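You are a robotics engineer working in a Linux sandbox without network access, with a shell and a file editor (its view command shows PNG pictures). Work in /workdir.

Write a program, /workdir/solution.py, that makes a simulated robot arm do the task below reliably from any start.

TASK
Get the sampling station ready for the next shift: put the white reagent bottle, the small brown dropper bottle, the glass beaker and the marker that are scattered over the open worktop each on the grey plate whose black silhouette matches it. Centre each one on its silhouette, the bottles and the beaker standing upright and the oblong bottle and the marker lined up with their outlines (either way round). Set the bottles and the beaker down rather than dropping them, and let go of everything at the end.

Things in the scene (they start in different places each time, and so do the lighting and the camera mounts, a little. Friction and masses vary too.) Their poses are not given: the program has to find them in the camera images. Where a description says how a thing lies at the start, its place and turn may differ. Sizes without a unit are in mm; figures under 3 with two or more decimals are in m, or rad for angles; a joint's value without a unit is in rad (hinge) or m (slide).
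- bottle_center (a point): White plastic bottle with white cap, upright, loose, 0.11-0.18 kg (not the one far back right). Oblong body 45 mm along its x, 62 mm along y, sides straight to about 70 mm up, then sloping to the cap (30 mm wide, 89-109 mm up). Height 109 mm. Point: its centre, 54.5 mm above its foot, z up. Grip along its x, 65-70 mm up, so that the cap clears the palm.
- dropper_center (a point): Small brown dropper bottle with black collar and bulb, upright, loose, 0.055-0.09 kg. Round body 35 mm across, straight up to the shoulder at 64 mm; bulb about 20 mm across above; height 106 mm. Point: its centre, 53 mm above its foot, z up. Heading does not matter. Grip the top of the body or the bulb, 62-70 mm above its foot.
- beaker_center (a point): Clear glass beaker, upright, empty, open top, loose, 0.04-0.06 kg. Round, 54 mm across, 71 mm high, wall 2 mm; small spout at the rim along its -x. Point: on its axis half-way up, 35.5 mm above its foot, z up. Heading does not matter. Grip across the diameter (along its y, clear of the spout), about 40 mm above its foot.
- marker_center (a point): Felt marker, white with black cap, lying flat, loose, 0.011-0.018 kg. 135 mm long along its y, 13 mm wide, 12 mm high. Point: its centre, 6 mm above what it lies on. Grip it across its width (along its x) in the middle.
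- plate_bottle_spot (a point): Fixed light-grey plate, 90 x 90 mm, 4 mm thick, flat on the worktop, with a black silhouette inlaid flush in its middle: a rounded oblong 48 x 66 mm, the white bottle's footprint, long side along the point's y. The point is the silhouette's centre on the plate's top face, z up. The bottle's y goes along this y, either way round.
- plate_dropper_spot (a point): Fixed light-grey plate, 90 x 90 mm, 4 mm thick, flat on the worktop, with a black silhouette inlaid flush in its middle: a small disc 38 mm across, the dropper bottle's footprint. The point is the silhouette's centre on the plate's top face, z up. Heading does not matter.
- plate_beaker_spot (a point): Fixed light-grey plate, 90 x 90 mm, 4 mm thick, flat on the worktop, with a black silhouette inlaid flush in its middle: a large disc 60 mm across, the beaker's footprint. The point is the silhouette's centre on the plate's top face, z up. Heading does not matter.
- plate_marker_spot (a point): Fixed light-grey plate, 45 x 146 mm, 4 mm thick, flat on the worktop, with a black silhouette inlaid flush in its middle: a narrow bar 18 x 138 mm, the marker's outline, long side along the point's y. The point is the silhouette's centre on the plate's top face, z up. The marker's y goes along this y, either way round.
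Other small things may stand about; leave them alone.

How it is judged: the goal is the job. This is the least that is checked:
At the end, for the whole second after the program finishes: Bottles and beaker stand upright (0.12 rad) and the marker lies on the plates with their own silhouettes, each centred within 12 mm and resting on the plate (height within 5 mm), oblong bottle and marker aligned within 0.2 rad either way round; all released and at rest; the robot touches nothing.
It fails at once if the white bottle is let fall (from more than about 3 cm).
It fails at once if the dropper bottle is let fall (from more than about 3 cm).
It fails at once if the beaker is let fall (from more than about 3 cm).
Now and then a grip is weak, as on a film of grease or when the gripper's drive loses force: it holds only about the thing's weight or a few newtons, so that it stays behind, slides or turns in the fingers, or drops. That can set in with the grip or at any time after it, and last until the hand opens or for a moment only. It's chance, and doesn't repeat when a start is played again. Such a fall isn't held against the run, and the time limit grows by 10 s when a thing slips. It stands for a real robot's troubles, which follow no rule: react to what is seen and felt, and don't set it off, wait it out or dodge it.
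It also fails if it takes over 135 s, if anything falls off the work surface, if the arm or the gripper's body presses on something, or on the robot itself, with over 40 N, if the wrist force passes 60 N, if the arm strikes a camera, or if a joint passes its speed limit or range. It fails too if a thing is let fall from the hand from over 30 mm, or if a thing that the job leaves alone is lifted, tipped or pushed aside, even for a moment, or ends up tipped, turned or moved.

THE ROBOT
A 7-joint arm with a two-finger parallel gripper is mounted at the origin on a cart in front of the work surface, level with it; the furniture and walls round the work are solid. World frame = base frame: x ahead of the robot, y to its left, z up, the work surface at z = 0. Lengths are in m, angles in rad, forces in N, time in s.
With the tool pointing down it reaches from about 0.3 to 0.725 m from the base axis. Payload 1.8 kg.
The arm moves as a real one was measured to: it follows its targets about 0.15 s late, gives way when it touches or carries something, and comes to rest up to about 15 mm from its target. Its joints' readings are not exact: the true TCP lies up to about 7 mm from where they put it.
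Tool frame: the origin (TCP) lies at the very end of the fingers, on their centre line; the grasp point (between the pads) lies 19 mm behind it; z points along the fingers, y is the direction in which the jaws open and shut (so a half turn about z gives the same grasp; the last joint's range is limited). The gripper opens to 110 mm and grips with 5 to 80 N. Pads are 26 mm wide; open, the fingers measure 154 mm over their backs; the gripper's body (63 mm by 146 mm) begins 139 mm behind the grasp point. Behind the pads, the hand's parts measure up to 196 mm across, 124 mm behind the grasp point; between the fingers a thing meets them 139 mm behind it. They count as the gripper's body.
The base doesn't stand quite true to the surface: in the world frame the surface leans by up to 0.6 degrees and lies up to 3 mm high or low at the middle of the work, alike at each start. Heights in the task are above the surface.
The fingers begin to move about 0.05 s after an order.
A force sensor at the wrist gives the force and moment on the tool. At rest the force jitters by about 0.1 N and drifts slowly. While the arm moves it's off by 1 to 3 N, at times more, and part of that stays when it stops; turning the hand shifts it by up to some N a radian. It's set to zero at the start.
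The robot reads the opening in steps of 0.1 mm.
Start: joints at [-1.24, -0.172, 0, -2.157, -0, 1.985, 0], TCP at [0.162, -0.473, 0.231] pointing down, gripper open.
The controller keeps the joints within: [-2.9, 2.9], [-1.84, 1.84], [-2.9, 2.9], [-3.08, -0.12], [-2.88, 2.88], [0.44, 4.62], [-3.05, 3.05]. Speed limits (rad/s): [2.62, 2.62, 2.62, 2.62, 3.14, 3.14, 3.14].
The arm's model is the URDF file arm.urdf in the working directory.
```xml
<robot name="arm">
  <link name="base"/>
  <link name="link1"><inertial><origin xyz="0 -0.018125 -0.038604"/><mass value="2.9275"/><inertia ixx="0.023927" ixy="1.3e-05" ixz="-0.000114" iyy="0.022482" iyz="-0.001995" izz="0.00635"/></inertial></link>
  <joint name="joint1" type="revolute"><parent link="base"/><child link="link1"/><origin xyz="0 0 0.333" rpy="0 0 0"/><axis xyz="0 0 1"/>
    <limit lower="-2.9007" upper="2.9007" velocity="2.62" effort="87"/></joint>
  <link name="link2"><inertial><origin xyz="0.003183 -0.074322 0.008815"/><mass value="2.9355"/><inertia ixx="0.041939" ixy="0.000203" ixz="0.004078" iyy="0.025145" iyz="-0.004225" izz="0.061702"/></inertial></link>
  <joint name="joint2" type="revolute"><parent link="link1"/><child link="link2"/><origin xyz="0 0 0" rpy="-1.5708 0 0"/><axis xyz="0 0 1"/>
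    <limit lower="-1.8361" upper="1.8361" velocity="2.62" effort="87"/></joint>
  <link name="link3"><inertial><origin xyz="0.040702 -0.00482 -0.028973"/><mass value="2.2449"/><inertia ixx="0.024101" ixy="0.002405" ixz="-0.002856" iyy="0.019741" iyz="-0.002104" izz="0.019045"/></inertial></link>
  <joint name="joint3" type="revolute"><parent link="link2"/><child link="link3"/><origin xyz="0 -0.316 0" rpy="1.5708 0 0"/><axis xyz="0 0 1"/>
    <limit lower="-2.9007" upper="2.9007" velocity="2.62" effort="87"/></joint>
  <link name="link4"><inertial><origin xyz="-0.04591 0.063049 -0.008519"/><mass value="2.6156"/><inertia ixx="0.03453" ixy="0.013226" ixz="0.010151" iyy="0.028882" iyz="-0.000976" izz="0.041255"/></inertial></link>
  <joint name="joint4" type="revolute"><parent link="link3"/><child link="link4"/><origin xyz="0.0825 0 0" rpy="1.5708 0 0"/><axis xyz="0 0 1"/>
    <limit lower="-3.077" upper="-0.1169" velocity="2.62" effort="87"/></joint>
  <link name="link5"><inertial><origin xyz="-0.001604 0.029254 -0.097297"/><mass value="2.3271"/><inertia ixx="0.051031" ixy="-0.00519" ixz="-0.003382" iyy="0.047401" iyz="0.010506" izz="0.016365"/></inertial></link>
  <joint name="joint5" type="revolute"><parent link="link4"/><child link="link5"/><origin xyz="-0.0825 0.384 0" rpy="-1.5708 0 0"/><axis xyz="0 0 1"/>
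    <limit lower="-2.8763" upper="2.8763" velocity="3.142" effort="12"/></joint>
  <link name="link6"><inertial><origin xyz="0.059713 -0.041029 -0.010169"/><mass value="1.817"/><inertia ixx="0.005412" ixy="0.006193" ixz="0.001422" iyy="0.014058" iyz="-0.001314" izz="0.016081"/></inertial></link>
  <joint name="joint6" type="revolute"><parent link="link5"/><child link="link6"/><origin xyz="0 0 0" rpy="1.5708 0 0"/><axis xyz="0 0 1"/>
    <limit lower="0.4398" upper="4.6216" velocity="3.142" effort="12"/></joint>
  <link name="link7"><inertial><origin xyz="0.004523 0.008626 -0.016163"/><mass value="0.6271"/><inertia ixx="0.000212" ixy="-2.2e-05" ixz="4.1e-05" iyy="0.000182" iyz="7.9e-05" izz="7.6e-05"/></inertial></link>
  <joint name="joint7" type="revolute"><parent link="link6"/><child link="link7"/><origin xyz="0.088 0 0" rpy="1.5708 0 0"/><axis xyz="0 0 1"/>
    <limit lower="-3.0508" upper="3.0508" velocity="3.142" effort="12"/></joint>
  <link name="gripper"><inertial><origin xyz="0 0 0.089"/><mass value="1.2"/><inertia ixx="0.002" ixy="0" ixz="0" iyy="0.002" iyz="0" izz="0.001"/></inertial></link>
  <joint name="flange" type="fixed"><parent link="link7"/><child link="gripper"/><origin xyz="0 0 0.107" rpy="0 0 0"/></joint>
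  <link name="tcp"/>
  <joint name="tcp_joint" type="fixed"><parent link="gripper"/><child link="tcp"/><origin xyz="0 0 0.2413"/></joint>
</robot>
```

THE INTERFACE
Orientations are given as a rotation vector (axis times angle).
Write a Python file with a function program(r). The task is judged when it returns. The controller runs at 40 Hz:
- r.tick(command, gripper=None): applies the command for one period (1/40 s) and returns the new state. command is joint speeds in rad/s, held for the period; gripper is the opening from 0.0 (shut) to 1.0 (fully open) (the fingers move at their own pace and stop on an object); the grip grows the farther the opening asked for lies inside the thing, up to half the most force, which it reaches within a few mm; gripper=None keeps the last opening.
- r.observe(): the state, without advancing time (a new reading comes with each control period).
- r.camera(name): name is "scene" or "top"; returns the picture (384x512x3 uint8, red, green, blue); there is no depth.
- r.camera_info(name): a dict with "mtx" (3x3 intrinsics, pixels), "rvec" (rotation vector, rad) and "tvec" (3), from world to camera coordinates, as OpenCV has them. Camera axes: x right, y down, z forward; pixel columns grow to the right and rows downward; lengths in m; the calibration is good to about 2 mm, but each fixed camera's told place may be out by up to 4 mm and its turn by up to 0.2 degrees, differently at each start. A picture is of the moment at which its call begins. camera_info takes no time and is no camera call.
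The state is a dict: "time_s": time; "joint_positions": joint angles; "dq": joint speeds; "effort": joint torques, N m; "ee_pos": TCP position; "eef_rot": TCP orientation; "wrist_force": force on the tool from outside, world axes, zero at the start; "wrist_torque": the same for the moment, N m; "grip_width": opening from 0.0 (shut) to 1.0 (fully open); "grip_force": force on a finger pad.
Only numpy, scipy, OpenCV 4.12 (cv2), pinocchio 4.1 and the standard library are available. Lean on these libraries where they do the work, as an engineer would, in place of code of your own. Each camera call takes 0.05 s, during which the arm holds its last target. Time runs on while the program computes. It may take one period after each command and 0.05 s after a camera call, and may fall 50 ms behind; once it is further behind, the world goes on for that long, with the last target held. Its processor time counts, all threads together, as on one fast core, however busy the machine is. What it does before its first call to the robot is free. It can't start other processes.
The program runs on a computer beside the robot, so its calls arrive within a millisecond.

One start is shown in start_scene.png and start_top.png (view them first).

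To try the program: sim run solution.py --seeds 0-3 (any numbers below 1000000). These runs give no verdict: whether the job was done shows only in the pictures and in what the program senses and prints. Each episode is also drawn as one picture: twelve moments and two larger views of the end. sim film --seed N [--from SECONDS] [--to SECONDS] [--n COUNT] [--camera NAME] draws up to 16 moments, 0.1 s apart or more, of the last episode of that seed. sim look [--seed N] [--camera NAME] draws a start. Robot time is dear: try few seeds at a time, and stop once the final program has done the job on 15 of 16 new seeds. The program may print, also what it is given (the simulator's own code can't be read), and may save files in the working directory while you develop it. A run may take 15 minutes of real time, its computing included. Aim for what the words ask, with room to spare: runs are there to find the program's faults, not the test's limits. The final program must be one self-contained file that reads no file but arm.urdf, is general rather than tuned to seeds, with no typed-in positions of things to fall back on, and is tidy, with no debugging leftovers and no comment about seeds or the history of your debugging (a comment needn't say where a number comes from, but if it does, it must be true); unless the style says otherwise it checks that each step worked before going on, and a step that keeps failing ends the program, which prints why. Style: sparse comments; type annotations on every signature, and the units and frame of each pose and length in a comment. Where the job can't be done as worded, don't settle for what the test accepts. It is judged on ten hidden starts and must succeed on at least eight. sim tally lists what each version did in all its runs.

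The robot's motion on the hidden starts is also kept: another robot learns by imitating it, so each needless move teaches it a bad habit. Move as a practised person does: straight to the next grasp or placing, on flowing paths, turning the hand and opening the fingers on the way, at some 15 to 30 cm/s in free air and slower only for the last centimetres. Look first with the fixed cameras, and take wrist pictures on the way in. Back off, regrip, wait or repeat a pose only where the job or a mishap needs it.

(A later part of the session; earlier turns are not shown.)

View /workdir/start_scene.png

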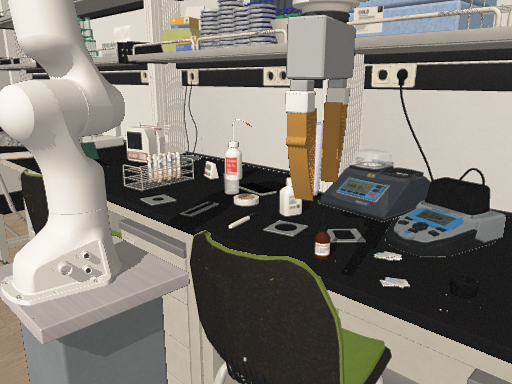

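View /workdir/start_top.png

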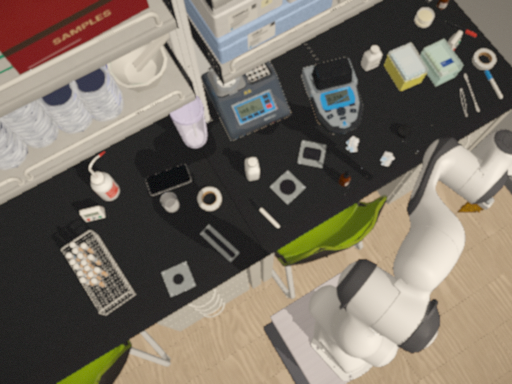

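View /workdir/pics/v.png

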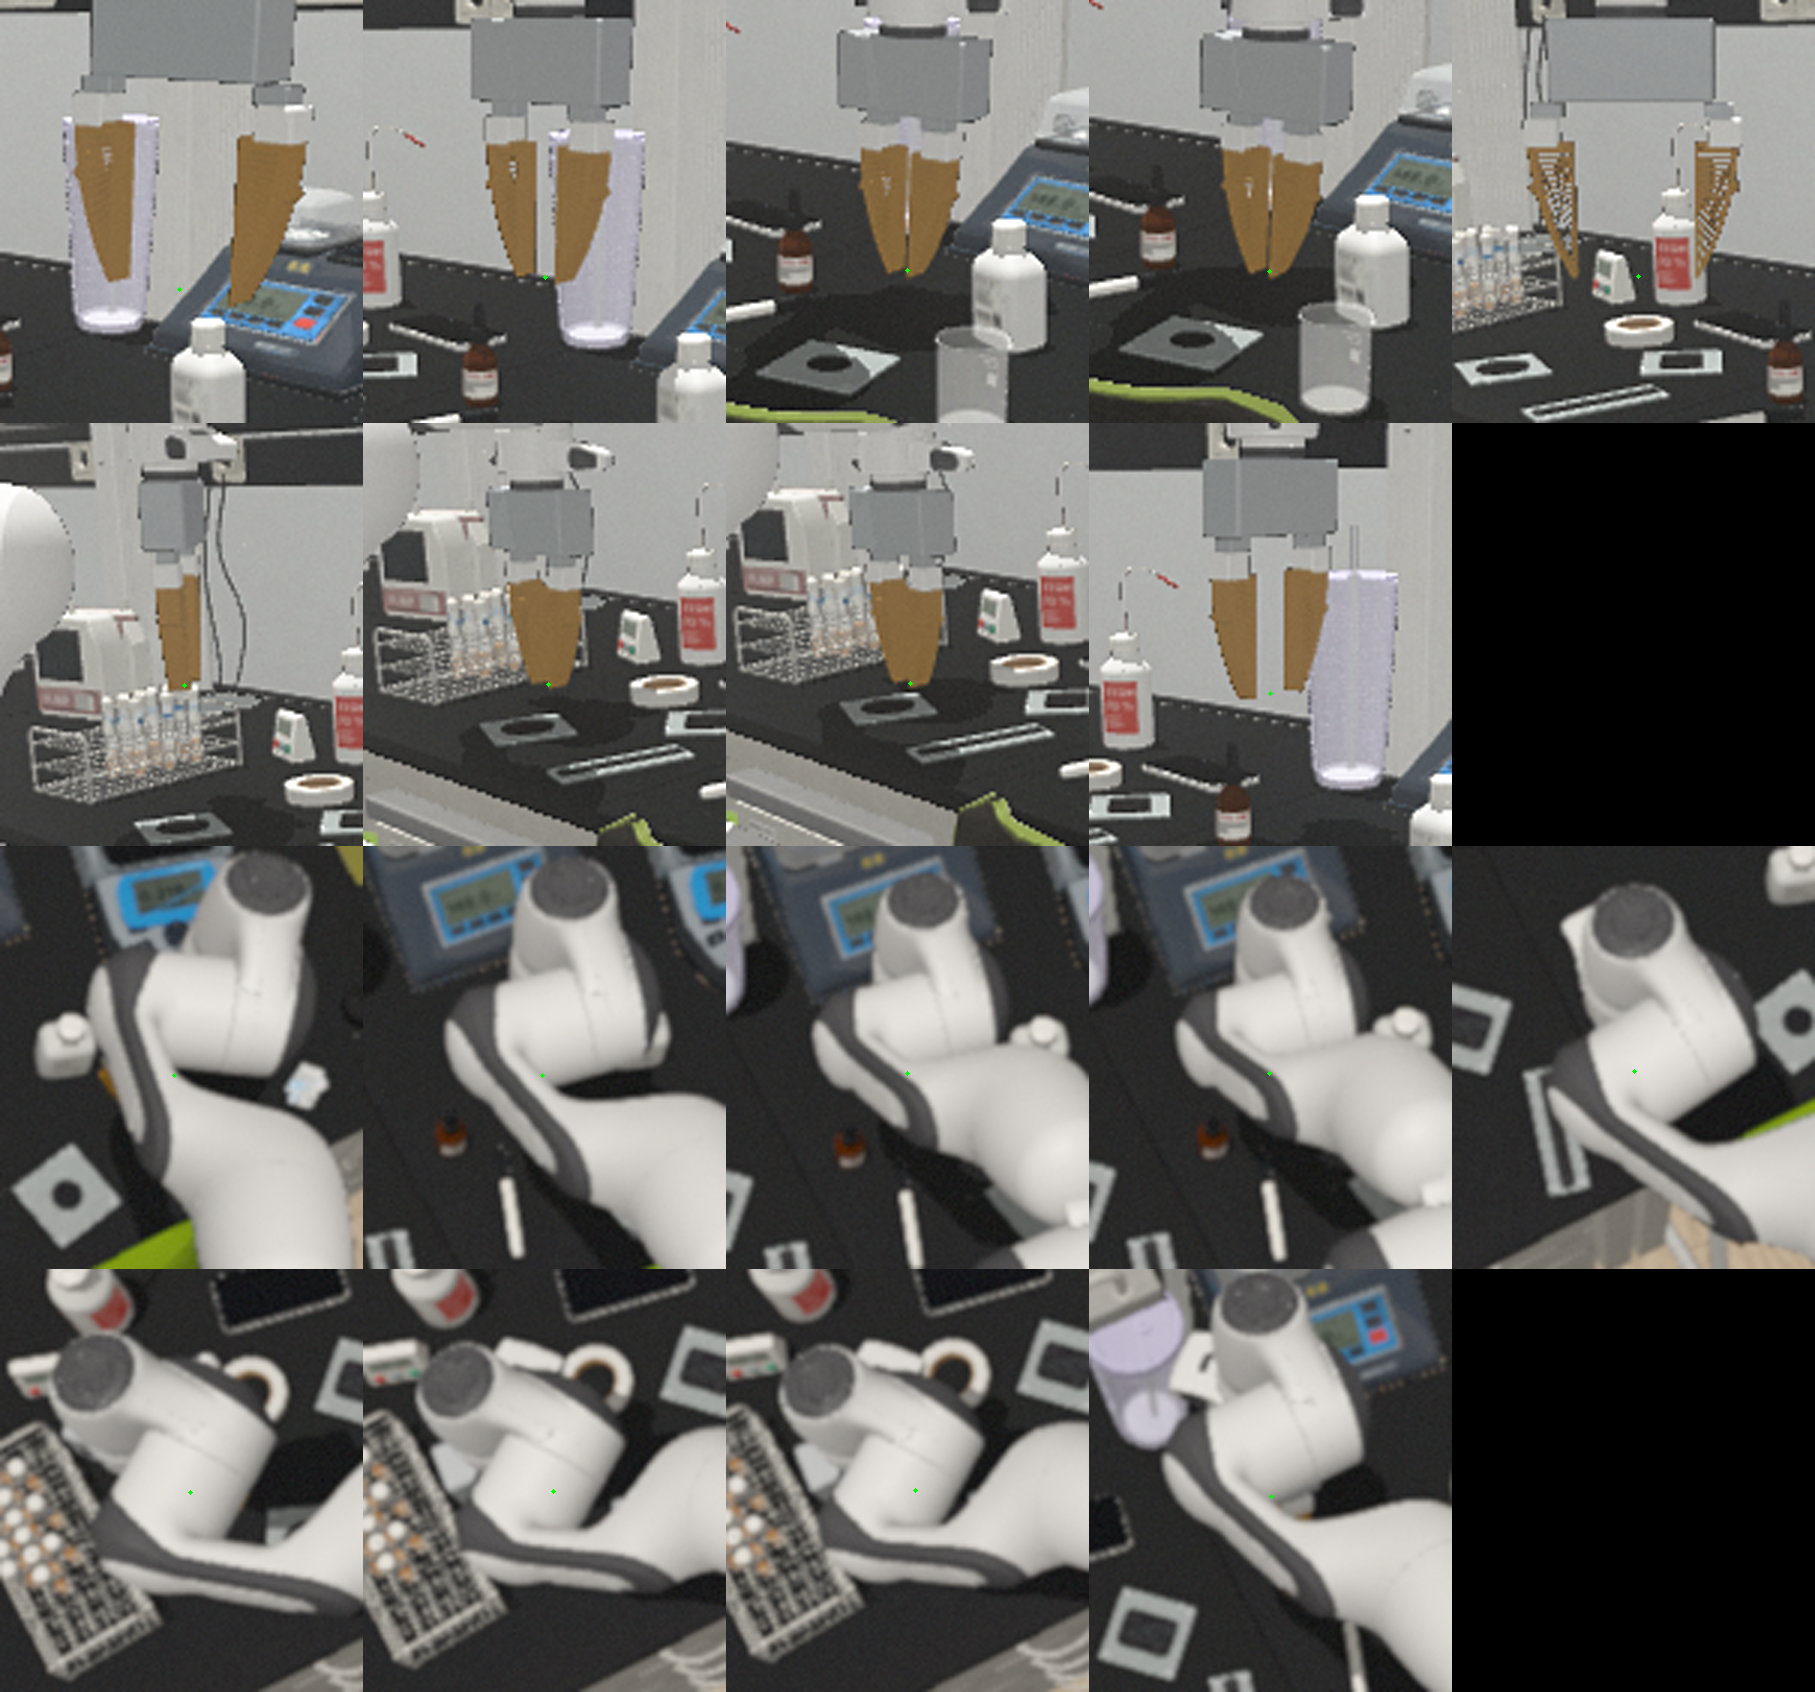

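```bash
cd /workdir; cat > idn.py <<'E'
import numpy as np,pickle,pinocchio as pin
np.set_printoptions(precision=4,suppress=True,linewidth=200)
L=pickle.load(open("exp1.pkl","rb"))['log']
t=np.array([l['time_s'] for l in L]);q=np.array([l['joint_positions'] for l in L]);qt=np.array([l['qt'] for l in L]);dq=np.array([l['dq'] for l in L])
M=pin.buildModelFromUrdf("arm.urdf");D=M.createData()
g=np.array([pin.computeGeneralizedGravity(M,D,x).copy() for x in q])
v=np.gradient(q,t,axis=0);a=np.gradient(v,t,axis=0)
Ma=np.array([pin.crba(M,D,x)@y for x,y in zip(q,a)])
for j in (0,1,2,3,5,6):
    m=abs(v[:,j])>.01
    for dl in (0,.025,.05):
        e=np.interp(t-dl,t,qt[:,j])-q[:,j]
        A=np.c_[v[:,j],np.sign(v[:,j]),a[:,j],np.ones(len(t)),g[:,j]*np.sign(v[:,j]),g[:,j]][m]
        c=np.linalg.lstsq(A[:,:4],e[m],rcond=None)[0];c2=np.linalg.lstsq(A,e[m],rcond=None)[0]
        print(j+1,dl,m.sum(),c,(A[:,:4]@c-e[m]).std().round(4),c2,(A@c2-e[m]).std().round(4))
for i in range(395,440,2): print(round(t[i],2),(qt[i]-q[i])[[1,3,5]],v[i][[1,3,5]])
E
python idn.py
```

```text
1 0 344 [ 0.1321  0.0132  0.0108 -0.0025] 0.0034 [ 0.1321  0.0132  0.0108 -0.0025  0.      0.    ] 0.0034
1 0.025 344 [ 0.1097  0.0124  0.0079 -0.0024] 0.0032 [ 0.1097  0.0124  0.0079 -0.0024  0.      0.    ] 0.0032
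1 0.05 344 [ 0.0867  0.0118  0.0055 -0.0023] 0.003 [ 0.0867  0.0118  0.0055 -0.0023  0.      0.    ] 0.003
2 0 483 [ 0.1798  0.0103  0.021  -0.0023] 0.0132 [ 0.1711  0.0427  0.0216 -0.0109  0.0008 -0.0002] 0.0121
2 0.025 483 [ 0.1615  0.0093  0.0176 -0.0022] 0.0121 [ 0.1537  0.0387  0.0183 -0.0119  0.0007 -0.0002] 0.0111
2 0.05 483 [ 0.1423  0.0083  0.0144 -0.002 ] 0.0113 [ 0.1352  0.0352  0.0152 -0.0128  0.0006 -0.0002] 0.0104
3 0 101 [-0.0323 -0.0005  0.0203  0.0027] 0.0118 [0.051  0.004  0.0189 0.0087 0.0535 0.0556] 0.0092
3 0.025 101 [-0.0323 -0.0005  0.0203  0.0027] 0.0118 [0.051  0.004  0.0189 0.0087 0.0535 0.0556] 0.0092
3 0.05 101 [-0.0323 -0.0005  0.0203  0.0027] 0.0118 [0.051  0.004  0.0189 0.0087 0.0535 0.0556] 0.0092
4 0 381 [ 0.2034  0.0147  0.0175 -0.0052] 0.0134 [ 0.2073 -0.2808  0.0173  0.048   0.0121 -0.002 ] 0.0115
4 0.025 381 [ 0.1824  0.014   0.0133 -0.0052] 0.0128 [ 0.1865 -0.2756  0.013   0.0595  0.0119 -0.0025] 0.011
4 0.05 381 [ 0.1606  0.0133  0.0094 -0.0051] 0.0125 [ 0.1649 -0.267   0.0091  0.0695  0.0115 -0.0029] 0.0108
6 0 385 [ 0.1066  0.035   0.013  -0.0131] 0.0136 [ 0.0939  0.2812  0.0127  0.4849 -0.0947 -0.1885] 0.0092
6 0.025 385 [ 0.0893  0.0349  0.0108 -0.0128] 0.0137 [ 0.0764  0.2783  0.0105  0.4931 -0.0938 -0.1915] 0.0093
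6 0.05 385 [ 0.0707  0.0347  0.0087 -0.0125] 0.0138 [ 0.0576  0.2772  0.0084  0.4977 -0.0934 -0.1931] 0.0095
7 0 409 [ 0.1716  0.0257  0.0118 -0.0023] 0.0096 [ 0.1664  0.0253  0.0135 -0.0018 -1.1245 -9.4155] 0.0076
7 0.025 409 [ 0.1482  0.0251  0.0079 -0.0023] 0.0096 [ 0.1429  0.0245  0.0096 -0.0015 -0.4493 -9.6363] 0.0075
7 0.05 409 [ 0.1242  0.0246  0.0044 -0.0023] 0.0097 [ 0.119   0.0239  0.0062 -0.0013  0.0404 -9.7261] 0.0075
10.3 [ 0.0005  0.0228 -0.0538] [-0.23    0.0739 -0.3206]
10.35 [ 0.009   0.0206 -0.042 ] [-0.1322  0.0446 -0.2032]
10.4 [ 0.0133  0.019  -0.0346] [-0.0465  0.0215 -0.0991]
10.45 [ 0.0129  0.0168 -0.0314] [ 0.0086  0.0023 -0.031 ]
10.5 [ 0.0079  0.0112 -0.0286] [ 0.0289  0.0006 -0.0108]
10.55 [-0.0017 -0.0002 -0.025 ] [ 0.0304 -0.0002 -0.0006]
10.6 [-0.0159 -0.0186 -0.0194] [ 0.0222 -0.0008 -0.006 ]
10.65 [-0.0347 -0.0439 -0.0113] [ 0.002  -0.0194 -0.0119]
10.7 [-0.058  -0.0752 -0.0014] [-0.0081 -0.0491 -0.0052]
10.75 [-0.0849 -0.11    0.0094] [-0.0605 -0.1422 -0.001 ]
10.8 [-0.1126 -0.1442  0.0212] [-0.1536 -0.2778  0.0004]
10.85 [-0.1386 -0.1752  0.0333] [-0.2742 -0.4297  0.0006]
10.9 [-0.1611 -0.2012  0.0452] [-0.4054 -0.5815 -0.0004]
10.95 [-0.1789 -0.2212  0.0563] [-0.5391 -0.7185 -0.    ]
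11.0 [-0.1915 -0.2346  0.0663] [-0.6584 -0.8387 -0.0004]
11.05 [-0.1986 -0.2414  0.0746] [-0.7607 -0.9323  0.0004]
11.1 [-0.2004 -0.2416  0.0813] [-0.8386 -0.9996  0.0085]
11.15 [-0.1973 -0.2355  0.085 ] [-0.8891 -1.0464  0.0472]
11.2 [-0.1898 -0.2236  0.0848] [-0.912  -1.0618  0.0864]
11.25 [-0.1785 -0.207   0.0817] [-0.908  -1.0459  0.1091]
11.3 [-0.164  -0.1868  0.0768] [-0.8806 -1.0005  0.1163]
11.35 [-0.147  -0.1643  0.071 ] [-0.8304 -0.9299  0.1144]
11.4 [-0.1279 -0.1405  0.065 ] [-0.7656 -0.8372  0.1067]
```

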